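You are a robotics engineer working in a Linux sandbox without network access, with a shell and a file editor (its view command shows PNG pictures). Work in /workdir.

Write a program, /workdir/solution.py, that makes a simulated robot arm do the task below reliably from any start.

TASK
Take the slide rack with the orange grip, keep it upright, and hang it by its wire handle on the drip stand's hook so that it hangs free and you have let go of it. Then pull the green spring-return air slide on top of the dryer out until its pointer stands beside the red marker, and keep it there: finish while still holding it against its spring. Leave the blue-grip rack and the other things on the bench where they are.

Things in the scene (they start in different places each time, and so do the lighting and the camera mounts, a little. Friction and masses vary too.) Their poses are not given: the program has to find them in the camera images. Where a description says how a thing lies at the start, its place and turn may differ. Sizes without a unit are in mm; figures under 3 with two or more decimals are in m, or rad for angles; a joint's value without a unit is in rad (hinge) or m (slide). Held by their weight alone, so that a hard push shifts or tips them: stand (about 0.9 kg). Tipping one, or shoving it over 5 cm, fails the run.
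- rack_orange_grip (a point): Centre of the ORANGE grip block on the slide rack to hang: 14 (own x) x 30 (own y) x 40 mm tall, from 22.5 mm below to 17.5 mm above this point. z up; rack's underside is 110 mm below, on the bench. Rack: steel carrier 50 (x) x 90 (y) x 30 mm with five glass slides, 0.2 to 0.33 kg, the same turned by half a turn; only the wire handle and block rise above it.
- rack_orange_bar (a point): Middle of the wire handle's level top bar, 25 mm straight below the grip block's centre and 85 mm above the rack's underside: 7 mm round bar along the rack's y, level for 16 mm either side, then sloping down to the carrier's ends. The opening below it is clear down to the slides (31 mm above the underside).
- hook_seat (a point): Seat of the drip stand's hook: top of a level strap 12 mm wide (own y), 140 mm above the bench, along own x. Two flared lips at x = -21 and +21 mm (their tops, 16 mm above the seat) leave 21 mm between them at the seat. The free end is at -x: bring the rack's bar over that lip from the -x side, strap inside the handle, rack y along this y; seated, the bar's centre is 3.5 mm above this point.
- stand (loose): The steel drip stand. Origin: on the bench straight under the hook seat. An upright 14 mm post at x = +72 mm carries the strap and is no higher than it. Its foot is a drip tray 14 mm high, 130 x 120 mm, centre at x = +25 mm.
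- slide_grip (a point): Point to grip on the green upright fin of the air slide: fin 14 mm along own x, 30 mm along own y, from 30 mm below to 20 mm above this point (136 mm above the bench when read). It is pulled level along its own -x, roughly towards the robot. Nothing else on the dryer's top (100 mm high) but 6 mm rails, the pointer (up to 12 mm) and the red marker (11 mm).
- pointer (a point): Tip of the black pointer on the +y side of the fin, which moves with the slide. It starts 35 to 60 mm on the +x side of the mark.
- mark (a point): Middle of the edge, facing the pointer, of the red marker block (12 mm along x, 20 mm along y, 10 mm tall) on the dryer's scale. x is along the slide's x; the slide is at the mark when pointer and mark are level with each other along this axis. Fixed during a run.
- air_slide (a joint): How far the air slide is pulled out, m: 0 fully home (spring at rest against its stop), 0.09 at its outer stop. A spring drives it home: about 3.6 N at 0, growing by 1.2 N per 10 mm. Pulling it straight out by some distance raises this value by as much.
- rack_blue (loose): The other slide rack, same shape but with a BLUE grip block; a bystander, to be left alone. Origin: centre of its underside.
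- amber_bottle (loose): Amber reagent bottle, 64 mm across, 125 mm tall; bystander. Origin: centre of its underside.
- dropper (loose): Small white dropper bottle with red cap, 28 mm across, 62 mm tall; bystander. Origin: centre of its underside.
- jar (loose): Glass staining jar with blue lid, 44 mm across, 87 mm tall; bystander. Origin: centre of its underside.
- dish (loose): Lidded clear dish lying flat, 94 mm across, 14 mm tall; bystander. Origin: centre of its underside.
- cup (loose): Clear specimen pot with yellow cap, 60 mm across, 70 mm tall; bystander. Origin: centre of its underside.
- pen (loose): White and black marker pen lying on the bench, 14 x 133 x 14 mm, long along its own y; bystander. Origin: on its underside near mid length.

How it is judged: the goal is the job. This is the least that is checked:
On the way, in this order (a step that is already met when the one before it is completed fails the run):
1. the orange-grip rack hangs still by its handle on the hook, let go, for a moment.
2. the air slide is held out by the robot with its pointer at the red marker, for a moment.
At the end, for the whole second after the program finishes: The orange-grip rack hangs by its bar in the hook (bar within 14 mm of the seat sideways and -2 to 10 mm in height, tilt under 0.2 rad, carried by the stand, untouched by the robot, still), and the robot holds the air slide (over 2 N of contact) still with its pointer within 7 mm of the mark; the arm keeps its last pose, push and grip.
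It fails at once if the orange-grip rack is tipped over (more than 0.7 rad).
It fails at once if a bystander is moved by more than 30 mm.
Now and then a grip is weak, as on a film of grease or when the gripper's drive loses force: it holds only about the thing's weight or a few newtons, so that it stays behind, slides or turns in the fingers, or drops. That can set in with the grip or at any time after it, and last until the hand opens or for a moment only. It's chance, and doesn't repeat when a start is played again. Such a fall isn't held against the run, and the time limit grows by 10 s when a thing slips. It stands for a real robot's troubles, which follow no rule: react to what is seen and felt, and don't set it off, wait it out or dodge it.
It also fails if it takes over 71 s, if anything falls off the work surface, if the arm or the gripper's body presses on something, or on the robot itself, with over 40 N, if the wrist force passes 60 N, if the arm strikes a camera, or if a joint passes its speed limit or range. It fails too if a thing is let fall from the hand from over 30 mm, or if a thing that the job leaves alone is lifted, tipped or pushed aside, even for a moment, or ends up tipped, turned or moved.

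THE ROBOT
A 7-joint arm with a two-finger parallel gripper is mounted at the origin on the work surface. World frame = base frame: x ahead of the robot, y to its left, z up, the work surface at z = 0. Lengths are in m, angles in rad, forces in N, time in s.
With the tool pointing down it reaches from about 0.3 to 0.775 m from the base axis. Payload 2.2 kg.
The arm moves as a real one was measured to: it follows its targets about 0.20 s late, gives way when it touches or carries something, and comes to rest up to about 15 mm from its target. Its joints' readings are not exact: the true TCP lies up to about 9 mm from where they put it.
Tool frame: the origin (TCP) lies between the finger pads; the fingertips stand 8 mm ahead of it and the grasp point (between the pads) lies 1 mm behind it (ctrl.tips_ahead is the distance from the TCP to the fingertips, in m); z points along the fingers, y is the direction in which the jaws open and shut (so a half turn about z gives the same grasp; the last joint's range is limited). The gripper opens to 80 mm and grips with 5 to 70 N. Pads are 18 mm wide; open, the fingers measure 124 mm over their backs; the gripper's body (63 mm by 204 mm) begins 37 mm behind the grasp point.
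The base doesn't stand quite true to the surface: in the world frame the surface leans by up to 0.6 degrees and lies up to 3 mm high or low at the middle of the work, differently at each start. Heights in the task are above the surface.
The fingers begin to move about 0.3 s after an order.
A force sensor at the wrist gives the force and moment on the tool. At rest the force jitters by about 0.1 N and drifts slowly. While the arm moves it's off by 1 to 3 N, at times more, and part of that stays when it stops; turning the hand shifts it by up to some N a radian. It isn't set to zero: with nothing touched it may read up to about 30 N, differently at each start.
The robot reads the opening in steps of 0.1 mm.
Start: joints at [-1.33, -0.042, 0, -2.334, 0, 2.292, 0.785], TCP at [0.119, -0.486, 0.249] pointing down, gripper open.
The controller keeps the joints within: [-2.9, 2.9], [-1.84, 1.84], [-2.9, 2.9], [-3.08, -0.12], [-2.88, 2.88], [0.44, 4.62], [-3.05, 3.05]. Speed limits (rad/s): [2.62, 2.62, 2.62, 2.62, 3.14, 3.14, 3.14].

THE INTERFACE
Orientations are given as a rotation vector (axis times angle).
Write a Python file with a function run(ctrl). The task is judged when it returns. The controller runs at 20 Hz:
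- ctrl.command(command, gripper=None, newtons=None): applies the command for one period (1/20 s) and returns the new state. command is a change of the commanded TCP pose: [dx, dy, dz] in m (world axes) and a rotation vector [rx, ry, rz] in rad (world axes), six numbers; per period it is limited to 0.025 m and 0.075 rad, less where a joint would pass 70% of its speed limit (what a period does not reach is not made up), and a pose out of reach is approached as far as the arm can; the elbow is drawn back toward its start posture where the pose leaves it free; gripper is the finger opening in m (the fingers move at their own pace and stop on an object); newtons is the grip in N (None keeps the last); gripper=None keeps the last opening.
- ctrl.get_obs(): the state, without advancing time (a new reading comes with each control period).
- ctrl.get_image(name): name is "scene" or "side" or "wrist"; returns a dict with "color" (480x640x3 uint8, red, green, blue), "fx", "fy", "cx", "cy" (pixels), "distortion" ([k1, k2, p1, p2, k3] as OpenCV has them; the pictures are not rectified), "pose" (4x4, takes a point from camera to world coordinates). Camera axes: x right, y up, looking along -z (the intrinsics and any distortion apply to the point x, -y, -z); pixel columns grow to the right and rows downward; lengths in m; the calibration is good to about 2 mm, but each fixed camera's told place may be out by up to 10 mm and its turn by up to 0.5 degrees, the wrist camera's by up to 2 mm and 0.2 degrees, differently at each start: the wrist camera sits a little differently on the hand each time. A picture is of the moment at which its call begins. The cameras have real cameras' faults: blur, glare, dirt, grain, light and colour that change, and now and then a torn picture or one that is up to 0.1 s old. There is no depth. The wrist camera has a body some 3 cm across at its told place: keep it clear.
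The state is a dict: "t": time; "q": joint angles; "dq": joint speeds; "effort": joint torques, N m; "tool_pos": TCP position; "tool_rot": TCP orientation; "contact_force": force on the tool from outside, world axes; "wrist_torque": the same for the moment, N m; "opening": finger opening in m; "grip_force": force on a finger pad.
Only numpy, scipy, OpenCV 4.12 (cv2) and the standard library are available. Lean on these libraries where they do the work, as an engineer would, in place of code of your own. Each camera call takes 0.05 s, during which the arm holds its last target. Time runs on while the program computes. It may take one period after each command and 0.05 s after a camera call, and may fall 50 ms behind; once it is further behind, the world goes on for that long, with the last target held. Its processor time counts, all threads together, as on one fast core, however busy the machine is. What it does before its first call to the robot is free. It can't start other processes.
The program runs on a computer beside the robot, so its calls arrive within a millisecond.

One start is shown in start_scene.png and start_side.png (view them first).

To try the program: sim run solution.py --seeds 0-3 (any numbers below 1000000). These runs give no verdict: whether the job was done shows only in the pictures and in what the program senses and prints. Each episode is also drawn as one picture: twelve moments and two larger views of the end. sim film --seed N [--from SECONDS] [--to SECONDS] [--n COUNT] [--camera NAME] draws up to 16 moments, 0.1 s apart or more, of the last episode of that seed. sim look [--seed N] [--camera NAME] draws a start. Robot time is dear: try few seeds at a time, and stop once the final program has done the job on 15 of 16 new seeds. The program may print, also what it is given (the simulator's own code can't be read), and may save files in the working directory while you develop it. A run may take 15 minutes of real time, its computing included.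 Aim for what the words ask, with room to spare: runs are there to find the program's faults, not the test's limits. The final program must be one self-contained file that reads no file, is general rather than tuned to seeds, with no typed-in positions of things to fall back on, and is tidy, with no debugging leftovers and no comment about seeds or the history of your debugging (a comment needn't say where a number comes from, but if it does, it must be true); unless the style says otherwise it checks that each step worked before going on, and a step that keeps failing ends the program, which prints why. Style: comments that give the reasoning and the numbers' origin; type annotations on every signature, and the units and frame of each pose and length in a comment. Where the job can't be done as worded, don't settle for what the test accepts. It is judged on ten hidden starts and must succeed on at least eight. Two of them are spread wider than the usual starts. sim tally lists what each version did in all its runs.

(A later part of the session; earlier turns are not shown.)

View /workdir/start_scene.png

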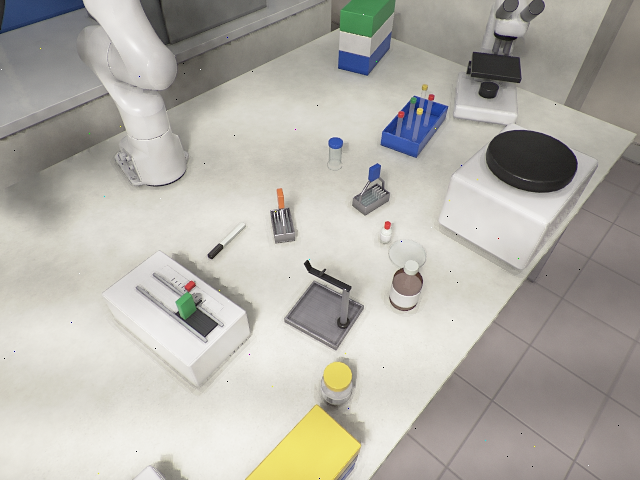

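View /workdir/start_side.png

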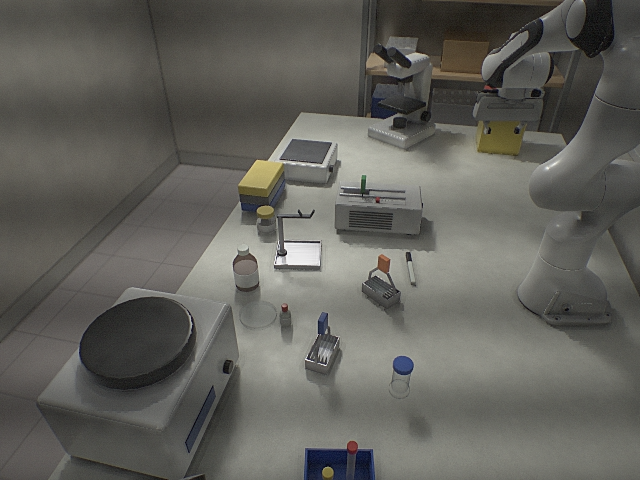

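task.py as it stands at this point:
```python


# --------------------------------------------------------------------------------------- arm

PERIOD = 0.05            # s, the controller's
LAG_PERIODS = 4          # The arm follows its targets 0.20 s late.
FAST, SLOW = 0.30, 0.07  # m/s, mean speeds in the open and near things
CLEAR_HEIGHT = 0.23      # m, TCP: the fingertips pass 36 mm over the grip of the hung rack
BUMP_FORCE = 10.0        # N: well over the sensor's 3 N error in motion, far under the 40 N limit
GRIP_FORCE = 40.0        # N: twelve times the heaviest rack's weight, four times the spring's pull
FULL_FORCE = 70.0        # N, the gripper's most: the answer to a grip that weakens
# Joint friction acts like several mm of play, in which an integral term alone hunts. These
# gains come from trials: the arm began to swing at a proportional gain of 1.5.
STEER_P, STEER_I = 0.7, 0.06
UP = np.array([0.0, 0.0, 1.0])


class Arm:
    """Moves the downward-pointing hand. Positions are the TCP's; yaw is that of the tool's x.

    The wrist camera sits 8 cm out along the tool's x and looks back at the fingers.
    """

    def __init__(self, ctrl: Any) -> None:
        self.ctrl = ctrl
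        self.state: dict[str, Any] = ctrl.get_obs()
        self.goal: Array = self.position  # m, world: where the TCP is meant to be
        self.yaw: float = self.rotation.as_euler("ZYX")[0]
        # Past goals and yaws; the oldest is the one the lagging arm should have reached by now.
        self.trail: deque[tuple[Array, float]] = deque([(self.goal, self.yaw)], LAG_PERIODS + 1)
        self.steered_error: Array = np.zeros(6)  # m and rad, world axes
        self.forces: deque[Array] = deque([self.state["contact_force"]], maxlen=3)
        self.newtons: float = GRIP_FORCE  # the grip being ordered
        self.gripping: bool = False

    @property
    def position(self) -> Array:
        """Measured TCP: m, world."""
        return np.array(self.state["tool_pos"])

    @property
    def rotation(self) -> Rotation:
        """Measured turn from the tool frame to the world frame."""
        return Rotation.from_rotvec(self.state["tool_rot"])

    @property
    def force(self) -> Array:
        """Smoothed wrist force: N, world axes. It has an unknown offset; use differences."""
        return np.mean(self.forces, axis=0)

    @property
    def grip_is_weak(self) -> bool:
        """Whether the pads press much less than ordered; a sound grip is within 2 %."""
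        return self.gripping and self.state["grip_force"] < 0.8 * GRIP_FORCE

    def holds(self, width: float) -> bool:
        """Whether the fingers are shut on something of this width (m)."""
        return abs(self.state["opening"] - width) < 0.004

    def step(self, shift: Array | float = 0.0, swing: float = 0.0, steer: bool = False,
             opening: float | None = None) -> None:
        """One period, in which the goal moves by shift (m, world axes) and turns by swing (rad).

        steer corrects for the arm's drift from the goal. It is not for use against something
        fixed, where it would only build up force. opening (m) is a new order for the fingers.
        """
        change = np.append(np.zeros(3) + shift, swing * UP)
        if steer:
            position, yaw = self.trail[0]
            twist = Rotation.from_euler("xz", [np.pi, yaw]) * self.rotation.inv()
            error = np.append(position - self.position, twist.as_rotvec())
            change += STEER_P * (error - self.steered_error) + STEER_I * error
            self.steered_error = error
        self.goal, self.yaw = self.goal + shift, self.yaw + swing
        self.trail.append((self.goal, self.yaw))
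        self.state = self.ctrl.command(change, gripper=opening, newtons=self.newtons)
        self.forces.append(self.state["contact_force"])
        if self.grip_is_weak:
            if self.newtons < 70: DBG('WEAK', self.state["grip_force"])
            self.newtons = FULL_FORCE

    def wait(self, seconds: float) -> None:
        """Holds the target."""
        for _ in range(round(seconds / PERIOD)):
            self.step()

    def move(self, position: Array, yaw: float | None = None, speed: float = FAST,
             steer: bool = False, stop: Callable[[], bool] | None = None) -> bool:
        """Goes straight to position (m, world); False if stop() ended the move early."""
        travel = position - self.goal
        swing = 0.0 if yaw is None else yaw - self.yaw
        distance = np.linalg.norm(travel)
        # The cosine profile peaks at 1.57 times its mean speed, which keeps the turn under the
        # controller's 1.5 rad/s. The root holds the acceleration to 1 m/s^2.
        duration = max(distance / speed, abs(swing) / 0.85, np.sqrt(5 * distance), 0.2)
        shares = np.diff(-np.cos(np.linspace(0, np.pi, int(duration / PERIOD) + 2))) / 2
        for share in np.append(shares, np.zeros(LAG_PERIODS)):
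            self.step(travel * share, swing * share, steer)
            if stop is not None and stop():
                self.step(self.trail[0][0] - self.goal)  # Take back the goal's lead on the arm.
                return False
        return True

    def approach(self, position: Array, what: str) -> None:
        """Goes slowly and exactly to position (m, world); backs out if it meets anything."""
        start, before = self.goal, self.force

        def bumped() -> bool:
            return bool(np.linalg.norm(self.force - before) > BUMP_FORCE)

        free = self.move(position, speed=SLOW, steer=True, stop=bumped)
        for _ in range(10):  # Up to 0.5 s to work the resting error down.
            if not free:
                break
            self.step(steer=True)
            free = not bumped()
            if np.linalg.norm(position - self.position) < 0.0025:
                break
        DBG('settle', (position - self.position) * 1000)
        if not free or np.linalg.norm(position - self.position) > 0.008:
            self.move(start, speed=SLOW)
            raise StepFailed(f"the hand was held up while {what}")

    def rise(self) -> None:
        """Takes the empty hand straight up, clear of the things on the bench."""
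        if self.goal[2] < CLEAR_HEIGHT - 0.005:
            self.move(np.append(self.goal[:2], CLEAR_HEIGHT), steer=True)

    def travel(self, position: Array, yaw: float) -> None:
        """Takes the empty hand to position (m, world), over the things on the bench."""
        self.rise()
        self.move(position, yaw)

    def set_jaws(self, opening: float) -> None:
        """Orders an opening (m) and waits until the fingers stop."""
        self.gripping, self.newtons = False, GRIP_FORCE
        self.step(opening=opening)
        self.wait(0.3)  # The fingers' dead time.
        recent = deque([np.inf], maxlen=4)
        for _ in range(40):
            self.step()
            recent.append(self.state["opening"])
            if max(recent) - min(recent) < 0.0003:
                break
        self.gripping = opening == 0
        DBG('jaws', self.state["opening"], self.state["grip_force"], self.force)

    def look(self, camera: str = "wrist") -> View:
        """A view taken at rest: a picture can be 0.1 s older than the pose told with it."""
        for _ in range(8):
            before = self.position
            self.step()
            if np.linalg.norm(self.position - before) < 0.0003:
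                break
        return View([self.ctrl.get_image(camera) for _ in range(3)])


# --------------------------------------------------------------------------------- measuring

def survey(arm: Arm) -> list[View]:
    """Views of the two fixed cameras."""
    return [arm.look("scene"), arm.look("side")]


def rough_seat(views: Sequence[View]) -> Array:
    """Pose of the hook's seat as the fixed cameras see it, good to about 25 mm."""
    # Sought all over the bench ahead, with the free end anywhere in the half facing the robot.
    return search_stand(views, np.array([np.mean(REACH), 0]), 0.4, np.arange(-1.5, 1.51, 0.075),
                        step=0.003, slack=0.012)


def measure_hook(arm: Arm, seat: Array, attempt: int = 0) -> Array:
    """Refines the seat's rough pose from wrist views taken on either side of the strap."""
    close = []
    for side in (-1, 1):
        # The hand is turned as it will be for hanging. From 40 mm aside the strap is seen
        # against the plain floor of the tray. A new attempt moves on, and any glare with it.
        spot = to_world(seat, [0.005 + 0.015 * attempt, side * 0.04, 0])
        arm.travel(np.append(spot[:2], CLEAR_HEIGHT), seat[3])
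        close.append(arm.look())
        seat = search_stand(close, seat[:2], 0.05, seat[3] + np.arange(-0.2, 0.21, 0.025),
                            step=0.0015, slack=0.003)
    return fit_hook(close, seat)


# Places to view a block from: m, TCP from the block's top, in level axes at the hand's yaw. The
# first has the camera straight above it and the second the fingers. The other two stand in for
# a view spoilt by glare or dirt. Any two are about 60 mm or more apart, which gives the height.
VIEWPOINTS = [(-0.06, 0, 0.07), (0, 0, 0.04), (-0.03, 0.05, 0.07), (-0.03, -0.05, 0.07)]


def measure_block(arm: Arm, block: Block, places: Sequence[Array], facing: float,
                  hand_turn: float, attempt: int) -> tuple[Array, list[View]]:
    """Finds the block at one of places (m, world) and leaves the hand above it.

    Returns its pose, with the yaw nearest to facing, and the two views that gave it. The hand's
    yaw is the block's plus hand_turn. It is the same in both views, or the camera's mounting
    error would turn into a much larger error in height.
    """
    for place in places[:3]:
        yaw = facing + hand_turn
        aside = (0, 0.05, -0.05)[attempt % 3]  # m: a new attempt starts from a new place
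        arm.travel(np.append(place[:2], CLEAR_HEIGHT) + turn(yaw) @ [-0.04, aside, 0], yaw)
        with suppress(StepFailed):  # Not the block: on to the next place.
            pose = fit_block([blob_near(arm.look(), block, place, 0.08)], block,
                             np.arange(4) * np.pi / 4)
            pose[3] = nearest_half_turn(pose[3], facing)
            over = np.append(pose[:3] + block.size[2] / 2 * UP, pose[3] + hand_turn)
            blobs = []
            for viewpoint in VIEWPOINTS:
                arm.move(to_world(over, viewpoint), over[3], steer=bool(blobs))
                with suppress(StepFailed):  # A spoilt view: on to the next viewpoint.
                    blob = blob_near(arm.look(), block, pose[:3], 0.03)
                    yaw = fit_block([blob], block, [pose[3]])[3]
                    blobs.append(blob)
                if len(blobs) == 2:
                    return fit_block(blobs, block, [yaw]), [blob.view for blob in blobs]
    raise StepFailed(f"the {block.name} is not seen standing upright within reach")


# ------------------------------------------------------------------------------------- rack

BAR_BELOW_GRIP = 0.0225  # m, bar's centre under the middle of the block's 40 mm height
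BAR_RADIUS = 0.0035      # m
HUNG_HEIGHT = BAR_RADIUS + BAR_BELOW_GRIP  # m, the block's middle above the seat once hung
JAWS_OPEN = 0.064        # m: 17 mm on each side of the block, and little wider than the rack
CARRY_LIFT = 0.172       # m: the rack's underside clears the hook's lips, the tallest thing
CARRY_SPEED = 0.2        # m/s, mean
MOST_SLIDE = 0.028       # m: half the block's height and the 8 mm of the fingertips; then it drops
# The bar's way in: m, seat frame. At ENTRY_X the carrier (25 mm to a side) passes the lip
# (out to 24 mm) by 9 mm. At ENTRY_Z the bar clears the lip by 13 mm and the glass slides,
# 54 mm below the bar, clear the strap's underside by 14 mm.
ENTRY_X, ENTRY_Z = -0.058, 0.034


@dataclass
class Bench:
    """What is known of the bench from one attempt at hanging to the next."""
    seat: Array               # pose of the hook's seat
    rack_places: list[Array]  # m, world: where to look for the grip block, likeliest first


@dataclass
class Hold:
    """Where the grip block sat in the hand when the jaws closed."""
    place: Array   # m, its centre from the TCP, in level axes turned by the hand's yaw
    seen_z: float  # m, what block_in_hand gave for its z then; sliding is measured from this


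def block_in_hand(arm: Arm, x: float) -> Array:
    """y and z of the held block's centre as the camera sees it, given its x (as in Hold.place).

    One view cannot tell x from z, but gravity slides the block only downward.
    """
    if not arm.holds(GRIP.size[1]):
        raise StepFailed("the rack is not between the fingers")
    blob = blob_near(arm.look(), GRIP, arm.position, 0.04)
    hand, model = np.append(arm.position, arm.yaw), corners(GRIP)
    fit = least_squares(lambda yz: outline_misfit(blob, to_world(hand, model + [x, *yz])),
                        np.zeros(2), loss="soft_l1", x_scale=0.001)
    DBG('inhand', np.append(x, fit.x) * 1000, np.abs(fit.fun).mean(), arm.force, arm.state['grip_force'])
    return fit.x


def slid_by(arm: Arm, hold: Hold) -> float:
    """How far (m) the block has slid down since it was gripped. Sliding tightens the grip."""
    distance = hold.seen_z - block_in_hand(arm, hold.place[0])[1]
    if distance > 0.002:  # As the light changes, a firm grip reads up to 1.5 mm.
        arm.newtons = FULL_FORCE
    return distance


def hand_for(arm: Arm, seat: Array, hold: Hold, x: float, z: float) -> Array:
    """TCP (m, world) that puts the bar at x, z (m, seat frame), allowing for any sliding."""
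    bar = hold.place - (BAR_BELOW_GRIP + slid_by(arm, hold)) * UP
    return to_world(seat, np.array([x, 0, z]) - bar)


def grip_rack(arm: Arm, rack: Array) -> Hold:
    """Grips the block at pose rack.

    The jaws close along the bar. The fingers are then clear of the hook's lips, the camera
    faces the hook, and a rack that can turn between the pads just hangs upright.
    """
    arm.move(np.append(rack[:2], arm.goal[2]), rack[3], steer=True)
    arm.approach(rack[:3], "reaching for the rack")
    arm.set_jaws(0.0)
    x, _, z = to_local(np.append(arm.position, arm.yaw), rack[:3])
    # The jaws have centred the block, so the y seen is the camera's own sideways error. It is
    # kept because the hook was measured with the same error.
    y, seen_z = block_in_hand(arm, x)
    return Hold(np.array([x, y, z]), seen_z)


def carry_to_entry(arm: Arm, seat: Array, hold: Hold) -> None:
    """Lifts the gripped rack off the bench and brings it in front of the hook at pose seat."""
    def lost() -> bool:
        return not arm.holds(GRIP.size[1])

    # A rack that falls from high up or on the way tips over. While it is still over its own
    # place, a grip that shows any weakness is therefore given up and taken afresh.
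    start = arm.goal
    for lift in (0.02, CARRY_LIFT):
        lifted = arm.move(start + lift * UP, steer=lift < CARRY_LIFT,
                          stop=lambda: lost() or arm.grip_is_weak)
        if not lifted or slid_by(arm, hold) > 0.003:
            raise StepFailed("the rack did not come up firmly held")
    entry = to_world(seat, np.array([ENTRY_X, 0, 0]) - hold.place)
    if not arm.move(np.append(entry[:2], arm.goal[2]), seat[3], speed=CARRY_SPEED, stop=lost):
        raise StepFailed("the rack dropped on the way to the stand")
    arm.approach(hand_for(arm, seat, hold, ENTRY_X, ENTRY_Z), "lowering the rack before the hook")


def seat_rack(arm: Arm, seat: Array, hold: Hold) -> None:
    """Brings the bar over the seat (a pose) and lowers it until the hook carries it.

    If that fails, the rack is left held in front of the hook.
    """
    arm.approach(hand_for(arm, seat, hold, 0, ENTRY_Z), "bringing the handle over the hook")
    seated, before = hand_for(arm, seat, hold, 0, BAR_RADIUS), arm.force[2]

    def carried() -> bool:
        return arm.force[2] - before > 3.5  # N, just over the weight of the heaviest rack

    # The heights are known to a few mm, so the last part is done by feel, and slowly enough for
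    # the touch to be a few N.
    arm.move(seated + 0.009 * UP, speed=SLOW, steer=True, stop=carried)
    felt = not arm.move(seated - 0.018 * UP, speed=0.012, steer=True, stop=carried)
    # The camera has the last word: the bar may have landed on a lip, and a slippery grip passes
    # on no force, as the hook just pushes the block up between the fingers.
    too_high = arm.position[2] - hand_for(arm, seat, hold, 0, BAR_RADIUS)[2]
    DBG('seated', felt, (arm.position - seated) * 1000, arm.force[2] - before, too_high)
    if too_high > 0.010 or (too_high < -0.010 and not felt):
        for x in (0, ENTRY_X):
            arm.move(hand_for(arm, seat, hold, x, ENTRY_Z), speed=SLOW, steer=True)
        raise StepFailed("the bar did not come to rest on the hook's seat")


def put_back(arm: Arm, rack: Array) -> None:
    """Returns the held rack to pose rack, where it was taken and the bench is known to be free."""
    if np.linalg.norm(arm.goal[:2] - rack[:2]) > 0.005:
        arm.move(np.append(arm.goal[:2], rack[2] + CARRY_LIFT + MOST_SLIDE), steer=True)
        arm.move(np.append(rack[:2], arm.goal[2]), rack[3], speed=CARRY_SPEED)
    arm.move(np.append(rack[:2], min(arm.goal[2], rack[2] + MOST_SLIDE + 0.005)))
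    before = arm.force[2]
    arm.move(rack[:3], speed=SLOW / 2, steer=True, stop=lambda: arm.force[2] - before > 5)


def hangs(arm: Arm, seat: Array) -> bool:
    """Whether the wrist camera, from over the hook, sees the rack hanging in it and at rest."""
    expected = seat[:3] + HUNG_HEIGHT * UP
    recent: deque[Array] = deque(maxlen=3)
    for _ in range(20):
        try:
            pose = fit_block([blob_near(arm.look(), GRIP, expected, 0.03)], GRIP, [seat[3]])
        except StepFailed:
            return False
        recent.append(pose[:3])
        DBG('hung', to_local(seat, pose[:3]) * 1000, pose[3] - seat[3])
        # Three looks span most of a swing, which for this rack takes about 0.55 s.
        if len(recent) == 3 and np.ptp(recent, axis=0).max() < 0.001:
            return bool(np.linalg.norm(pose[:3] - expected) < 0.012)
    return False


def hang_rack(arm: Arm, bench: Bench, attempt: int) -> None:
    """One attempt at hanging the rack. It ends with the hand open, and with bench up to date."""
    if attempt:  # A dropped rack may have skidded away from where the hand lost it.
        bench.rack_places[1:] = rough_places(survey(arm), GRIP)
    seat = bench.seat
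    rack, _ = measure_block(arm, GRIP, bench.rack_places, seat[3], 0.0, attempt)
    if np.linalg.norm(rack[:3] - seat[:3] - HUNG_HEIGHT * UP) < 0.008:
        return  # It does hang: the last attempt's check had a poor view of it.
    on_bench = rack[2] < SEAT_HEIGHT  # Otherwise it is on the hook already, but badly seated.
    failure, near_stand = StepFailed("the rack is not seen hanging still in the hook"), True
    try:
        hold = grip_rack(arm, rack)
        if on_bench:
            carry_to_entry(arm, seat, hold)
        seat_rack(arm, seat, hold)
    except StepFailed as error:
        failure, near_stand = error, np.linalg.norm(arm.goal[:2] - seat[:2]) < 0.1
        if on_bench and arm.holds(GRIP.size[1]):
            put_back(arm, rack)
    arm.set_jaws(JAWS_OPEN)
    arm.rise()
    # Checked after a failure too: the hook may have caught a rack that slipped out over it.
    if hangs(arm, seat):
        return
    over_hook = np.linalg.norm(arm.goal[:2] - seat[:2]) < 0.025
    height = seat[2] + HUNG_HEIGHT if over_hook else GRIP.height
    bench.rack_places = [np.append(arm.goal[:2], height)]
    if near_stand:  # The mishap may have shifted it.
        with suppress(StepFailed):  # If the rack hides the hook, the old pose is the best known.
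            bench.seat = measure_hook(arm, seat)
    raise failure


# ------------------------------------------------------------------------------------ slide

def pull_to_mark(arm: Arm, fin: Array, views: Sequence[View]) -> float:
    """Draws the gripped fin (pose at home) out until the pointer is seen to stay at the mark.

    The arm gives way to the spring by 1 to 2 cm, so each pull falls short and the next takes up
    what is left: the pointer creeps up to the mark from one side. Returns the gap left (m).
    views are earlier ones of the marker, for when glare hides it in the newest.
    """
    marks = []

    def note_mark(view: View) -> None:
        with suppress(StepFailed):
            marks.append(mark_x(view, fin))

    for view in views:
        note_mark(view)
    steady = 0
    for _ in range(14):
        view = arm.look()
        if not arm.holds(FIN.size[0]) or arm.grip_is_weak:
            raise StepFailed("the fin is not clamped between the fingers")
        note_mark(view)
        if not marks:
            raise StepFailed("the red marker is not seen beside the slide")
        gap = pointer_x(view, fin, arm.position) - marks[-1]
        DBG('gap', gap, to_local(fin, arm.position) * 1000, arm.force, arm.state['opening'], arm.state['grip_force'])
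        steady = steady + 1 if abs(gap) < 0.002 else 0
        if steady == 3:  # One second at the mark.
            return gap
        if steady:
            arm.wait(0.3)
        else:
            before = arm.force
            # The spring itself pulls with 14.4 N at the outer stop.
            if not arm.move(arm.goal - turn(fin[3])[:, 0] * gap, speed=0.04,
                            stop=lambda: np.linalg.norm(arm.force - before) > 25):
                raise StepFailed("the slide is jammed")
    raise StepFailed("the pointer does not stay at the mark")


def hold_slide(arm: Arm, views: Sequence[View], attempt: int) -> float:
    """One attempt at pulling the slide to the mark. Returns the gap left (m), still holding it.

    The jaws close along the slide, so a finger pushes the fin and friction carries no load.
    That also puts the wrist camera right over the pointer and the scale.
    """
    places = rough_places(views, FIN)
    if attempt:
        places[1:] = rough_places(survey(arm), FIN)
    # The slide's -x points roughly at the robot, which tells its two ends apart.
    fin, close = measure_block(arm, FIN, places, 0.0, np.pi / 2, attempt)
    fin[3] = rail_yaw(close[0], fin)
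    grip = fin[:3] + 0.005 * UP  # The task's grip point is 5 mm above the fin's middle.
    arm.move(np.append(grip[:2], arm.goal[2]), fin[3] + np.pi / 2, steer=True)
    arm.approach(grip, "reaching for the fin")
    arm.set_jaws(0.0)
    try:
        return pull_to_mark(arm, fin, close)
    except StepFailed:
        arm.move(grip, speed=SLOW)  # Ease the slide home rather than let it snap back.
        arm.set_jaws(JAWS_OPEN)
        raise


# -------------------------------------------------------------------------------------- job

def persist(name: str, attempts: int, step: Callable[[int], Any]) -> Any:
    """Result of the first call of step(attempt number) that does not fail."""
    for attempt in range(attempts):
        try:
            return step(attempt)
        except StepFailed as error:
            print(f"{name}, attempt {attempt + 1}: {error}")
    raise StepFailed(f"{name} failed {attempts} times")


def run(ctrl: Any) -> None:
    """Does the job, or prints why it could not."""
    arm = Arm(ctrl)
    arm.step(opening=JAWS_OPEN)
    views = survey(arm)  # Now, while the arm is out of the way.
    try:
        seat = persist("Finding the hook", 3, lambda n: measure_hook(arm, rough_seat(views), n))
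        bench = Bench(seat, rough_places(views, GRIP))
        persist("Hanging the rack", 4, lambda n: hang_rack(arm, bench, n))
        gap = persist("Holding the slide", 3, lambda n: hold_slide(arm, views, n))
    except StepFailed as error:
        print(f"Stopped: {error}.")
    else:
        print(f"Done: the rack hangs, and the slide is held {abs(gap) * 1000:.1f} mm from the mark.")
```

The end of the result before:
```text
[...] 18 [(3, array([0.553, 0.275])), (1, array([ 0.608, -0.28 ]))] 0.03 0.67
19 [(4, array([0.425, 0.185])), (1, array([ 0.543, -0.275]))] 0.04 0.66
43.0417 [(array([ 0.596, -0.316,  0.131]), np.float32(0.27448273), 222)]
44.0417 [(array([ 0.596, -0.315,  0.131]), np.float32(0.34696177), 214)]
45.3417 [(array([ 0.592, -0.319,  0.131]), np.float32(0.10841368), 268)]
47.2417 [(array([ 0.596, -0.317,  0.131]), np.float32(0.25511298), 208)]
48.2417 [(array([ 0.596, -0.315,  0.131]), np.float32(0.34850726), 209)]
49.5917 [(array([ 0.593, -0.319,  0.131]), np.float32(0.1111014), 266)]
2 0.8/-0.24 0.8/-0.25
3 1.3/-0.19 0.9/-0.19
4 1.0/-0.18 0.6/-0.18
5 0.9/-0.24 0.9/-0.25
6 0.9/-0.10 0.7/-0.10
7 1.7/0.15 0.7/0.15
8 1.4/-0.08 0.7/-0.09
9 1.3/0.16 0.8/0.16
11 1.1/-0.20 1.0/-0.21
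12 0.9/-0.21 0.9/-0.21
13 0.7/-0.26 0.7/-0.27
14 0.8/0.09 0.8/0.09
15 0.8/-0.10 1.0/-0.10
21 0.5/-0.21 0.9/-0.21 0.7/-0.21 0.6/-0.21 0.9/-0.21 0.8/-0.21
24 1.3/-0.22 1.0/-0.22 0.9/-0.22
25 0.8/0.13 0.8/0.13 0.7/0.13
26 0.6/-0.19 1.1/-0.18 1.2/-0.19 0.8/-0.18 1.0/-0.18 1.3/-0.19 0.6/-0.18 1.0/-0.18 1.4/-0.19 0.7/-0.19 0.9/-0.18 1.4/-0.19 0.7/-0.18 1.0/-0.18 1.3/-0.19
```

```bash
cd /workdir; python3 - <<'E'
s=open('task.py').read()
a='''                self.step(self.trail[0][0] - self.goal)  # Take back the goal's lead on the arm.
'''
assert a in s
s=s.replace(a,'''                # Take back the goal's lead on the arm, within the 25 mm that a period allows.
                self.step(np.clip(self.trail[0][0] - self.goal, -0.014, 0.014))
''')
open('task.py','w').write(s)
E
cat > build.sh <<'E'
cat vision.py task.py | grep -v 'DBG(' > solution.py
E
sh build.sh; python3 -m pyflakes solution.py; awk 'length>100{print NR": "length}' solution.py; wc -l solution.py; sed -n '/^# -* arm/,$p' solution.py
```

```text
877: 101
877 solution.py
# --------------------------------------------------------------------------------------- arm

PERIOD = 0.05            # s, the controller's
LAG_PERIODS = 4          # The arm follows its targets 0.20 s late.
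FAST, SLOW = 0.30, 0.07  # m/s, mean speeds in the open and near things
CLEAR_HEIGHT = 0.23      # m, TCP: the fingertips pass 36 mm over the grip of the hung rack
BUMP_FORCE = 10.0        # N: well over the sensor's 3 N error in motion, far under the 40 N limit
GRIP_FORCE = 40.0        # N: twelve times the heaviest rack's weight, four times the spring's pull
FULL_FORCE = 70.0        # N, the gripper's most: the answer to a grip that weakens
# Joint friction acts like several mm of play, in which an integral term alone hunts. These
# gains come from trials: the arm began to swing at a proportional gain of 1.5.
STEER_P, STEER_I = 0.7, 0.06
UP = np.array([0.0, 0.0, 1.0])


class Arm:
    """Moves the downward-pointing hand. Positions are the TCP's; yaw is that of the tool's x.

    The wrist camera sits 8 cm out along the tool's x and looks back at the fingers.
    """

    def __init__(self, ctrl: Any) -> None:
        self.ctrl = ctrl
        self.state: dict[str, Any] = ctrl.get_obs()
        self.goal: Array = self.position  # m, world: where the TCP is meant to be
        self.yaw: float = self.rotation.as_euler("ZYX")[0]
        # Past goals and yaws; the oldest is the one the lagging arm should have reached by now.
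        self.trail: deque[tuple[Array, float]] = deque([(self.goal, self.yaw)], LAG_PERIODS + 1)
        self.steered_error: Array = np.zeros(6)  # m and rad, world axes
        self.forces: deque[Array] = deque([self.state["contact_force"]], maxlen=3)
        self.newtons: float = GRIP_FORCE  # the grip being ordered
        self.gripping: bool = False

    @property
    def position(self) -> Array:
        """Measured TCP: m, world."""
        return np.array(self.state["tool_pos"])

    @property
    def rotation(self) -> Rotation:
        """Measured turn from the tool frame to the world frame."""
        return Rotation.from_rotvec(self.state["tool_rot"])

    @property
    def force(self) -> Array:
        """Smoothed wrist force: N, world axes. It has an unknown offset; use differences."""
        return np.mean(self.forces, axis=0)

    @property
    def grip_is_weak(self) -> bool:
        """Whether the pads press much less than ordered; a sound grip is within 2 %."""
        return self.gripping and self.state["grip_force"] < 0.8 * GRIP_FORCE

    def holds(self, width: float) -> bool:
        """Whether the fingers are shut on something of this width (m)."""
        return abs(self.state["opening"] - width) < 0.004

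    def step(self, shift: Array | float = 0.0, swing: float = 0.0, steer: bool = False,
             opening: float | None = None) -> None:
        """One period, in which the goal moves by shift (m, world axes) and turns by swing (rad).

        steer corrects for the arm's drift from the goal. It is not for use against something
        fixed, where it would only build up force. opening (m) is a new order for the fingers.
        """
        change = np.append(np.zeros(3) + shift, swing * UP)
        if steer:
            position, yaw = self.trail[0]
            twist = Rotation.from_euler("xz", [np.pi, yaw]) * self.rotation.inv()
            error = np.append(position - self.position, twist.as_rotvec())
            change += STEER_P * (error - self.steered_error) + STEER_I * error
            self.steered_error = error
        self.goal, self.yaw = self.goal + shift, self.yaw + swing
        self.trail.append((self.goal, self.yaw))
        self.state = self.ctrl.command(change, gripper=opening, newtons=self.newtons)
        self.forces.append(self.state["contact_force"])
        if self.grip_is_weak:
            self.newtons = FULL_FORCE

    def wait(self, seconds: float) -> None:
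        """Holds the target."""
        for _ in range(round(seconds / PERIOD)):
            self.step()

    def move(self, position: Array, yaw: float | None = None, speed: float = FAST,
             steer: bool = False, stop: Callable[[], bool] | None = None) -> bool:
        """Goes straight to position (m, world); False if stop() ended the move early."""
        travel = position - self.goal
        swing = 0.0 if yaw is None else yaw - self.yaw
        distance = np.linalg.norm(travel)
        # The cosine profile peaks at 1.57 times its mean speed, which keeps the turn under the
        # controller's 1.5 rad/s. The root holds the acceleration to 1 m/s^2.
        duration = max(distance / speed, abs(swing) / 0.85, np.sqrt(5 * distance), 0.2)
        shares = np.diff(-np.cos(np.linspace(0, np.pi, int(duration / PERIOD) + 2))) / 2
        for share in np.append(shares, np.zeros(LAG_PERIODS)):
            self.step(travel * share, swing * share, steer)
            if stop is not None and stop():
                # Take back the goal's lead on the arm, within the 25 mm that a period allows.
                self.step(np.clip(self.trail[0][0] - self.goal, -0.014, 0.014))
                return False
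        return True

    def approach(self, position: Array, what: str) -> None:
        """Goes slowly and exactly to position (m, world); backs out if it meets anything."""
        start, before = self.goal, self.force

        def bumped() -> bool:
            return bool(np.linalg.norm(self.force - before) > BUMP_FORCE)

        free = self.move(position, speed=SLOW, steer=True, stop=bumped)
        for _ in range(10):  # Up to 0.5 s to work the resting error down.
            if not free:
                break
            self.step(steer=True)
            free = not bumped()
            if np.linalg.norm(position - self.position) < 0.0025:
                break
        if not free or np.linalg.norm(position - self.position) > 0.008:
            self.move(start, speed=SLOW)
            raise StepFailed(f"the hand was held up while {what}")

    def rise(self) -> None:
        """Takes the empty hand straight up, clear of the things on the bench."""
        if self.goal[2] < CLEAR_HEIGHT - 0.005:
            self.move(np.append(self.goal[:2], CLEAR_HEIGHT), steer=True)

    def travel(self, position: Array, yaw: float) -> None:
        """Takes the empty hand to position (m, world), over the things on the bench."""
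        self.rise()
        self.move(position, yaw)

    def set_jaws(self, opening: float) -> None:
        """Orders an opening (m) and waits until the fingers stop."""
        self.gripping, self.newtons = False, GRIP_FORCE
        self.step(opening=opening)
        self.wait(0.3)  # The fingers' dead time.
        recent = deque([np.inf], maxlen=4)
        for _ in range(40):
            self.step()
            recent.append(self.state["opening"])
            if max(recent) - min(recent) < 0.0003:
                break
        self.gripping = opening == 0

    def look(self, camera: str = "wrist") -> View:
        """A view taken at rest: a picture can be 0.1 s older than the pose told with it."""
        for _ in range(8):
            before = self.position
            self.step()
            if np.linalg.norm(self.position - before) < 0.0003:
                break
        return View([self.ctrl.get_image(camera) for _ in range(3)])


# --------------------------------------------------------------------------------- measuring

def survey(arm: Arm) -> list[View]:
    """Views of the two fixed cameras."""
    return [arm.look("scene"), arm.look("side")]


def rough_seat(views: Sequence[View]) -> Array:
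    """Pose of the hook's seat as the fixed cameras see it, good to about 25 mm."""
    # Sought all over the bench ahead, with the free end anywhere in the half facing the robot.
    return search_stand(views, np.array([np.mean(REACH), 0]), 0.4, np.arange(-1.5, 1.51, 0.075),
                        step=0.003, slack=0.012)


def measure_hook(arm: Arm, seat: Array, attempt: int = 0) -> Array:
    """Refines the seat's rough pose from wrist views taken on either side of the strap."""
    close = []
    for side in (-1, 1):
        # The hand is turned as it will be for hanging. From 40 mm aside the strap is seen
        # against the plain floor of the tray. A new attempt moves on, and any glare with it.
        spot = to_world(seat, [0.005 + 0.015 * attempt, side * 0.04, 0])
        arm.travel(np.append(spot[:2], CLEAR_HEIGHT), seat[3])
        close.append(arm.look())
        seat = search_stand(close, seat[:2], 0.05, seat[3] + np.arange(-0.2, 0.21, 0.025),
                            step=0.0015, slack=0.003)
    return fit_hook(close, seat)


# Places to view a block from: m, TCP from the block's top, in level axes at the hand's yaw. The
# first has the camera straight above it and the second the fingers. The other two stand in for
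# a view spoilt by glare or dirt. Any two are about 60 mm or more apart, which gives the height.
VIEWPOINTS = [(-0.06, 0, 0.07), (0, 0, 0.04), (-0.03, 0.05, 0.07), (-0.03, -0.05, 0.07)]


def measure_block(arm: Arm, block: Block, places: Sequence[Array], facing: float,
                  hand_turn: float, attempt: int) -> tuple[Array, list[View]]:
    """Finds the block at one of places (m, world) and leaves the hand above it.

    Returns its pose, with the yaw nearest to facing, and the two views that gave it. The hand's
    yaw is the block's plus hand_turn. It is the same in both views, or the camera's mounting
    error would turn into a much larger error in height.
    """
    for place in places[:3]:
        yaw = facing + hand_turn
        aside = (0, 0.05, -0.05)[attempt % 3]  # m: a new attempt starts from a new place
        arm.travel(np.append(place[:2], CLEAR_HEIGHT) + turn(yaw) @ [-0.04, aside, 0], yaw)
        with suppress(StepFailed):  # Not the block: on to the next place.
            pose = fit_block([blob_near(arm.look(), block, place, 0.08)], block,
                             np.arange(4) * np.pi / 4)
            pose[3] = nearest_half_turn(pose[3], facing)
            over = np.append(pose[:3] + block.size[2] / 2 * UP, pose[3] + hand_turn)
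            blobs = []
            for viewpoint in VIEWPOINTS:
                arm.move(to_world(over, viewpoint), over[3], steer=bool(blobs))
                with suppress(StepFailed):  # A spoilt view: on to the next viewpoint.
                    blob = blob_near(arm.look(), block, pose[:3], 0.03)
                    yaw = fit_block([blob], block, [pose[3]])[3]
                    blobs.append(blob)
                if len(blobs) == 2:
                    return fit_block(blobs, block, [yaw]), [blob.view for blob in blobs]
    raise StepFailed(f"the {block.name} is not seen standing upright within reach")


# ------------------------------------------------------------------------------------- rack

BAR_BELOW_GRIP = 0.0225  # m, bar's centre under the middle of the block's 40 mm height
BAR_RADIUS = 0.0035      # m
HUNG_HEIGHT = BAR_RADIUS + BAR_BELOW_GRIP  # m, the block's middle above the seat once hung
JAWS_OPEN = 0.064        # m: 17 mm on each side of the block, and little wider than the rack
CARRY_LIFT = 0.172       # m: the rack's underside clears the hook's lips, the tallest thing
CARRY_SPEED = 0.2        # m/s, mean
MOST_SLIDE = 0.028       # m: half the block's height and the 8 mm of the fingertips; then it drops
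# The bar's way in: m, seat frame. At ENTRY_X the carrier (25 mm to a side) passes the lip
# (out to 24 mm) by 9 mm. At ENTRY_Z the bar clears the lip by 13 mm and the glass slides,
# 54 mm below the bar, clear the strap's underside by 14 mm.
ENTRY_X, ENTRY_Z = -0.058, 0.034


@dataclass
class Bench:
    """What is known of the bench from one attempt at hanging to the next."""
    seat: Array               # pose of the hook's seat
    rack_places: list[Array]  # m, world: where to look for the grip block, likeliest first


@dataclass
class Hold:
    """Where the grip block sat in the hand when the jaws closed."""
    place: Array   # m, its centre from the TCP, in level axes turned by the hand's yaw
    seen_z: float  # m, what block_in_hand gave for its z then; sliding is measured from this


def block_in_hand(arm: Arm, x: float) -> Array:
    """y and z of the held block's centre as the camera sees it, given its x (as in Hold.place).

    One view cannot tell x from z, but gravity slides the block only downward.
    """
    if not arm.holds(GRIP.size[1]):
        raise StepFailed("the rack is not between the fingers")
    blob = blob_near(arm.look(), GRIP, arm.position, 0.04)
    hand, model = np.append(arm.position, arm.yaw), corners(GRIP)
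    fit = least_squares(lambda yz: outline_misfit(blob, to_world(hand, model + [x, *yz])),
                        np.zeros(2), loss="soft_l1", x_scale=0.001)
    return fit.x


def slid_by(arm: Arm, hold: Hold) -> float:
    """How far (m) the block has slid down since it was gripped. Sliding tightens the grip."""
    distance = hold.seen_z - block_in_hand(arm, hold.place[0])[1]
    if distance > 0.002:  # As the light changes, a firm grip reads up to 1.5 mm.
        arm.newtons = FULL_FORCE
    return distance


def hand_for(arm: Arm, seat: Array, hold: Hold, x: float, z: float) -> Array:
    """TCP (m, world) that puts the bar at x, z (m, seat frame), allowing for any sliding."""
    bar = hold.place - (BAR_BELOW_GRIP + slid_by(arm, hold)) * UP
    return to_world(seat, np.array([x, 0, z]) - bar)


def grip_rack(arm: Arm, rack: Array) -> Hold:
    """Grips the block at pose rack.

    The jaws close along the bar. The fingers are then clear of the hook's lips, the camera
    faces the hook, and a rack that can turn between the pads just hangs upright.
    """
    arm.move(np.append(rack[:2], arm.goal[2]), rack[3], steer=True)
    arm.approach(rack[:3], "reaching for the rack")
    arm.set_jaws(0.0)
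    x, _, z = to_local(np.append(arm.position, arm.yaw), rack[:3])
    # The jaws have centred the block, so the y seen is the camera's own sideways error. It is
    # kept because the hook was measured with the same error.
    y, seen_z = block_in_hand(arm, x)
    return Hold(np.array([x, y, z]), seen_z)


def carry_to_entry(arm: Arm, seat: Array, hold: Hold) -> None:
    """Lifts the gripped rack off the bench and brings it in front of the hook at pose seat."""
    def lost() -> bool:
        return not arm.holds(GRIP.size[1])

    # A rack that falls from high up or on the way tips over. While it is still over its own
    # place, a grip that shows any weakness is therefore given up and taken afresh.
    start = arm.goal
    for lift in (0.02, CARRY_LIFT):
        lifted = arm.move(start + lift * UP, steer=lift < CARRY_LIFT,
                          stop=lambda: lost() or arm.grip_is_weak)
        if not lifted or slid_by(arm, hold) > 0.003:
            raise StepFailed("the rack did not come up firmly held")
    entry = to_world(seat, np.array([ENTRY_X, 0, 0]) - hold.place)
    if not arm.move(np.append(entry[:2], arm.goal[2]), seat[3], speed=CARRY_SPEED, stop=lost):
        raise StepFailed("the rack dropped on the way to the stand")
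    arm.approach(hand_for(arm, seat, hold, ENTRY_X, ENTRY_Z), "lowering the rack before the hook")


def seat_rack(arm: Arm, seat: Array, hold: Hold) -> None:
    """Brings the bar over the seat (a pose) and lowers it until the hook carries it.

    If that fails, the rack is left held in front of the hook.
    """
    arm.approach(hand_for(arm, seat, hold, 0, ENTRY_Z), "bringing the handle over the hook")
    seated, before = hand_for(arm, seat, hold, 0, BAR_RADIUS), arm.force[2]

    def carried() -> bool:
        return arm.force[2] - before > 3.5  # N, just over the weight of the heaviest rack

    # The heights are known to a few mm, so the last part is done by feel, and slowly enough for
    # the touch to be a few N.
    arm.move(seated + 0.009 * UP, speed=SLOW, steer=True, stop=carried)
    felt = not arm.move(seated - 0.018 * UP, speed=0.012, steer=True, stop=carried)
    # The camera has the last word: the bar may have landed on a lip, and a slippery grip passes
    # on no force, as the hook just pushes the block up between the fingers.
    too_high = arm.position[2] - hand_for(arm, seat, hold, 0, BAR_RADIUS)[2]
    if too_high > 0.010 or (too_high < -0.010 and not felt):
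        for x in (0, ENTRY_X):
            arm.move(hand_for(arm, seat, hold, x, ENTRY_Z), speed=SLOW, steer=True)
        raise StepFailed("the bar did not come to rest on the hook's seat")


def put_back(arm: Arm, rack: Array) -> None:
    """Returns the held rack to pose rack, where it was taken and the bench is known to be free."""
    if np.linalg.norm(arm.goal[:2] - rack[:2]) > 0.005:
        arm.move(np.append(arm.goal[:2], rack[2] + CARRY_LIFT + MOST_SLIDE), steer=True)
        arm.move(np.append(rack[:2], arm.goal[2]), rack[3], speed=CARRY_SPEED)
    arm.move(np.append(rack[:2], min(arm.goal[2], rack[2] + MOST_SLIDE + 0.005)))
    before = arm.force[2]
    arm.move(rack[:3], speed=SLOW / 2, steer=True, stop=lambda: arm.force[2] - before > 5)


def hangs(arm: Arm, seat: Array) -> bool:
    """Whether the wrist camera, from over the hook, sees the rack hanging in it and at rest."""
    expected = seat[:3] + HUNG_HEIGHT * UP
    recent: deque[Array] = deque(maxlen=3)
    for _ in range(20):
        try:
            pose = fit_block([blob_near(arm.look(), GRIP, expected, 0.03)], GRIP, [seat[3]])
        except StepFailed:
            return False
        recent.append(pose[:3])
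        # Three looks span most of a swing, which for this rack takes about 0.55 s.
        if len(recent) == 3 and np.ptp(recent, axis=0).max() < 0.001:
            return bool(np.linalg.norm(pose[:3] - expected) < 0.012)
    return False


def hang_rack(arm: Arm, bench: Bench, attempt: int) -> None:
    """One attempt at hanging the rack. It ends with the hand open, and with bench up to date."""
    if attempt:  # A dropped rack may have skidded away from where the hand lost it.
        bench.rack_places[1:] = rough_places(survey(arm), GRIP)
    seat = bench.seat
    rack, _ = measure_block(arm, GRIP, bench.rack_places, seat[3], 0.0, attempt)
    if np.linalg.norm(rack[:3] - seat[:3] - HUNG_HEIGHT * UP) < 0.008:
        return  # It does hang: the last attempt's check had a poor view of it.
    on_bench = rack[2] < SEAT_HEIGHT  # Otherwise it is on the hook already, but badly seated.
    failure, near_stand = StepFailed("the rack is not seen hanging still in the hook"), True
    try:
        hold = grip_rack(arm, rack)
        if on_bench:
            carry_to_entry(arm, seat, hold)
        seat_rack(arm, seat, hold)
    except StepFailed as error:
        failure, near_stand = error, np.linalg.norm(arm.goal[:2] - seat[:2]) < 0.1
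        if on_bench and arm.holds(GRIP.size[1]):
            put_back(arm, rack)
    arm.set_jaws(JAWS_OPEN)
    arm.rise()
    # Checked after a failure too: the hook may have caught a rack that slipped out over it.
    if hangs(arm, seat):
        return
    over_hook = np.linalg.norm(arm.goal[:2] - seat[:2]) < 0.025
    height = seat[2] + HUNG_HEIGHT if over_hook else GRIP.height
    bench.rack_places = [np.append(arm.goal[:2], height)]
    if near_stand:  # The mishap may have shifted it.
        with suppress(StepFailed):  # If the rack hides the hook, the old pose is the best known.
            bench.seat = measure_hook(arm, seat)
    raise failure


# ------------------------------------------------------------------------------------ slide

def pull_to_mark(arm: Arm, fin: Array, views: Sequence[View]) -> float:
    """Draws the gripped fin (pose at home) out until the pointer is seen to stay at the mark.

    The arm gives way to the spring by 1 to 2 cm, so each pull falls short and the next takes up
    what is left: the pointer creeps up to the mark from one side. Returns the gap left (m).
    views are earlier ones of the marker, for when glare hides it in the newest.
    """
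    marks = []

    def note_mark(view: View) -> None:
        with suppress(StepFailed):
            marks.append(mark_x(view, fin))

    for view in views:
        note_mark(view)
    steady = 0
    for _ in range(14):
        view = arm.look()
        if not arm.holds(FIN.size[0]) or arm.grip_is_weak:
            raise StepFailed("the fin is not clamped between the fingers")
        note_mark(view)
        if not marks:
            raise StepFailed("the red marker is not seen beside the slide")
        gap = pointer_x(view, fin, arm.position) - marks[-1]
        steady = steady + 1 if abs(gap) < 0.002 else 0
        if steady == 3:  # One second at the mark.
            return gap
        if steady:
            arm.wait(0.3)
        else:
            before = arm.force
            # The spring itself pulls with 14.4 N at the outer stop.
            if not arm.move(arm.goal - turn(fin[3])[:, 0] * gap, speed=0.04,
                            stop=lambda: np.linalg.norm(arm.force - before) > 25):
                raise StepFailed("the slide is jammed")
    raise StepFailed("the pointer does not stay at the mark")


def hold_slide(arm: Arm, views: Sequence[View], attempt: int) -> float:
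    """One attempt at pulling the slide to the mark. Returns the gap left (m), still holding it.

    The jaws close along the slide, so a finger pushes the fin and friction carries no load.
    That also puts the wrist camera right over the pointer and the scale.
    """
    places = rough_places(views, FIN)
    if attempt:
        places[1:] = rough_places(survey(arm), FIN)
    # The slide's -x points roughly at the robot, which tells its two ends apart.
    fin, close = measure_block(arm, FIN, places, 0.0, np.pi / 2, attempt)
    fin[3] = rail_yaw(close[0], fin)
    grip = fin[:3] + 0.005 * UP  # The task's grip point is 5 mm above the fin's middle.
    arm.move(np.append(grip[:2], arm.goal[2]), fin[3] + np.pi / 2, steer=True)
    arm.approach(grip, "reaching for the fin")
    arm.set_jaws(0.0)
    try:
        return pull_to_mark(arm, fin, close)
    except StepFailed:
        arm.move(grip, speed=SLOW)  # Ease the slide home rather than let it snap back.
        arm.set_jaws(JAWS_OPEN)
        raise


# -------------------------------------------------------------------------------------- job

def persist(name: str, attempts: int, step: Callable[[int], Any]) -> Any:
    """Result of the first call of step(attempt number) that does not fail."""
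    for attempt in range(attempts):
        try:
            return step(attempt)
        except StepFailed as error:
            print(f"{name}, attempt {attempt + 1}: {error}")
    raise StepFailed(f"{name} failed {attempts} times")


def run(ctrl: Any) -> None:
    """Does the job, or prints why it could not."""
    arm = Arm(ctrl)
    arm.step(opening=JAWS_OPEN)
    views = survey(arm)  # Now, while the arm is out of the way.
    try:
        seat = persist("Finding the hook", 3, lambda n: measure_hook(arm, rough_seat(views), n))
        bench = Bench(seat, rough_places(views, GRIP))
        persist("Hanging the rack", 4, lambda n: hang_rack(arm, bench, n))
        gap = persist("Holding the slide", 3, lambda n: hold_slide(arm, views, n))
    except StepFailed as error:
        print(f"Stopped: {error}.")
    else:
        print(f"Done: the rack hangs, and the slide is held {abs(gap) * 1000:.1f} mm from the mark.")
```

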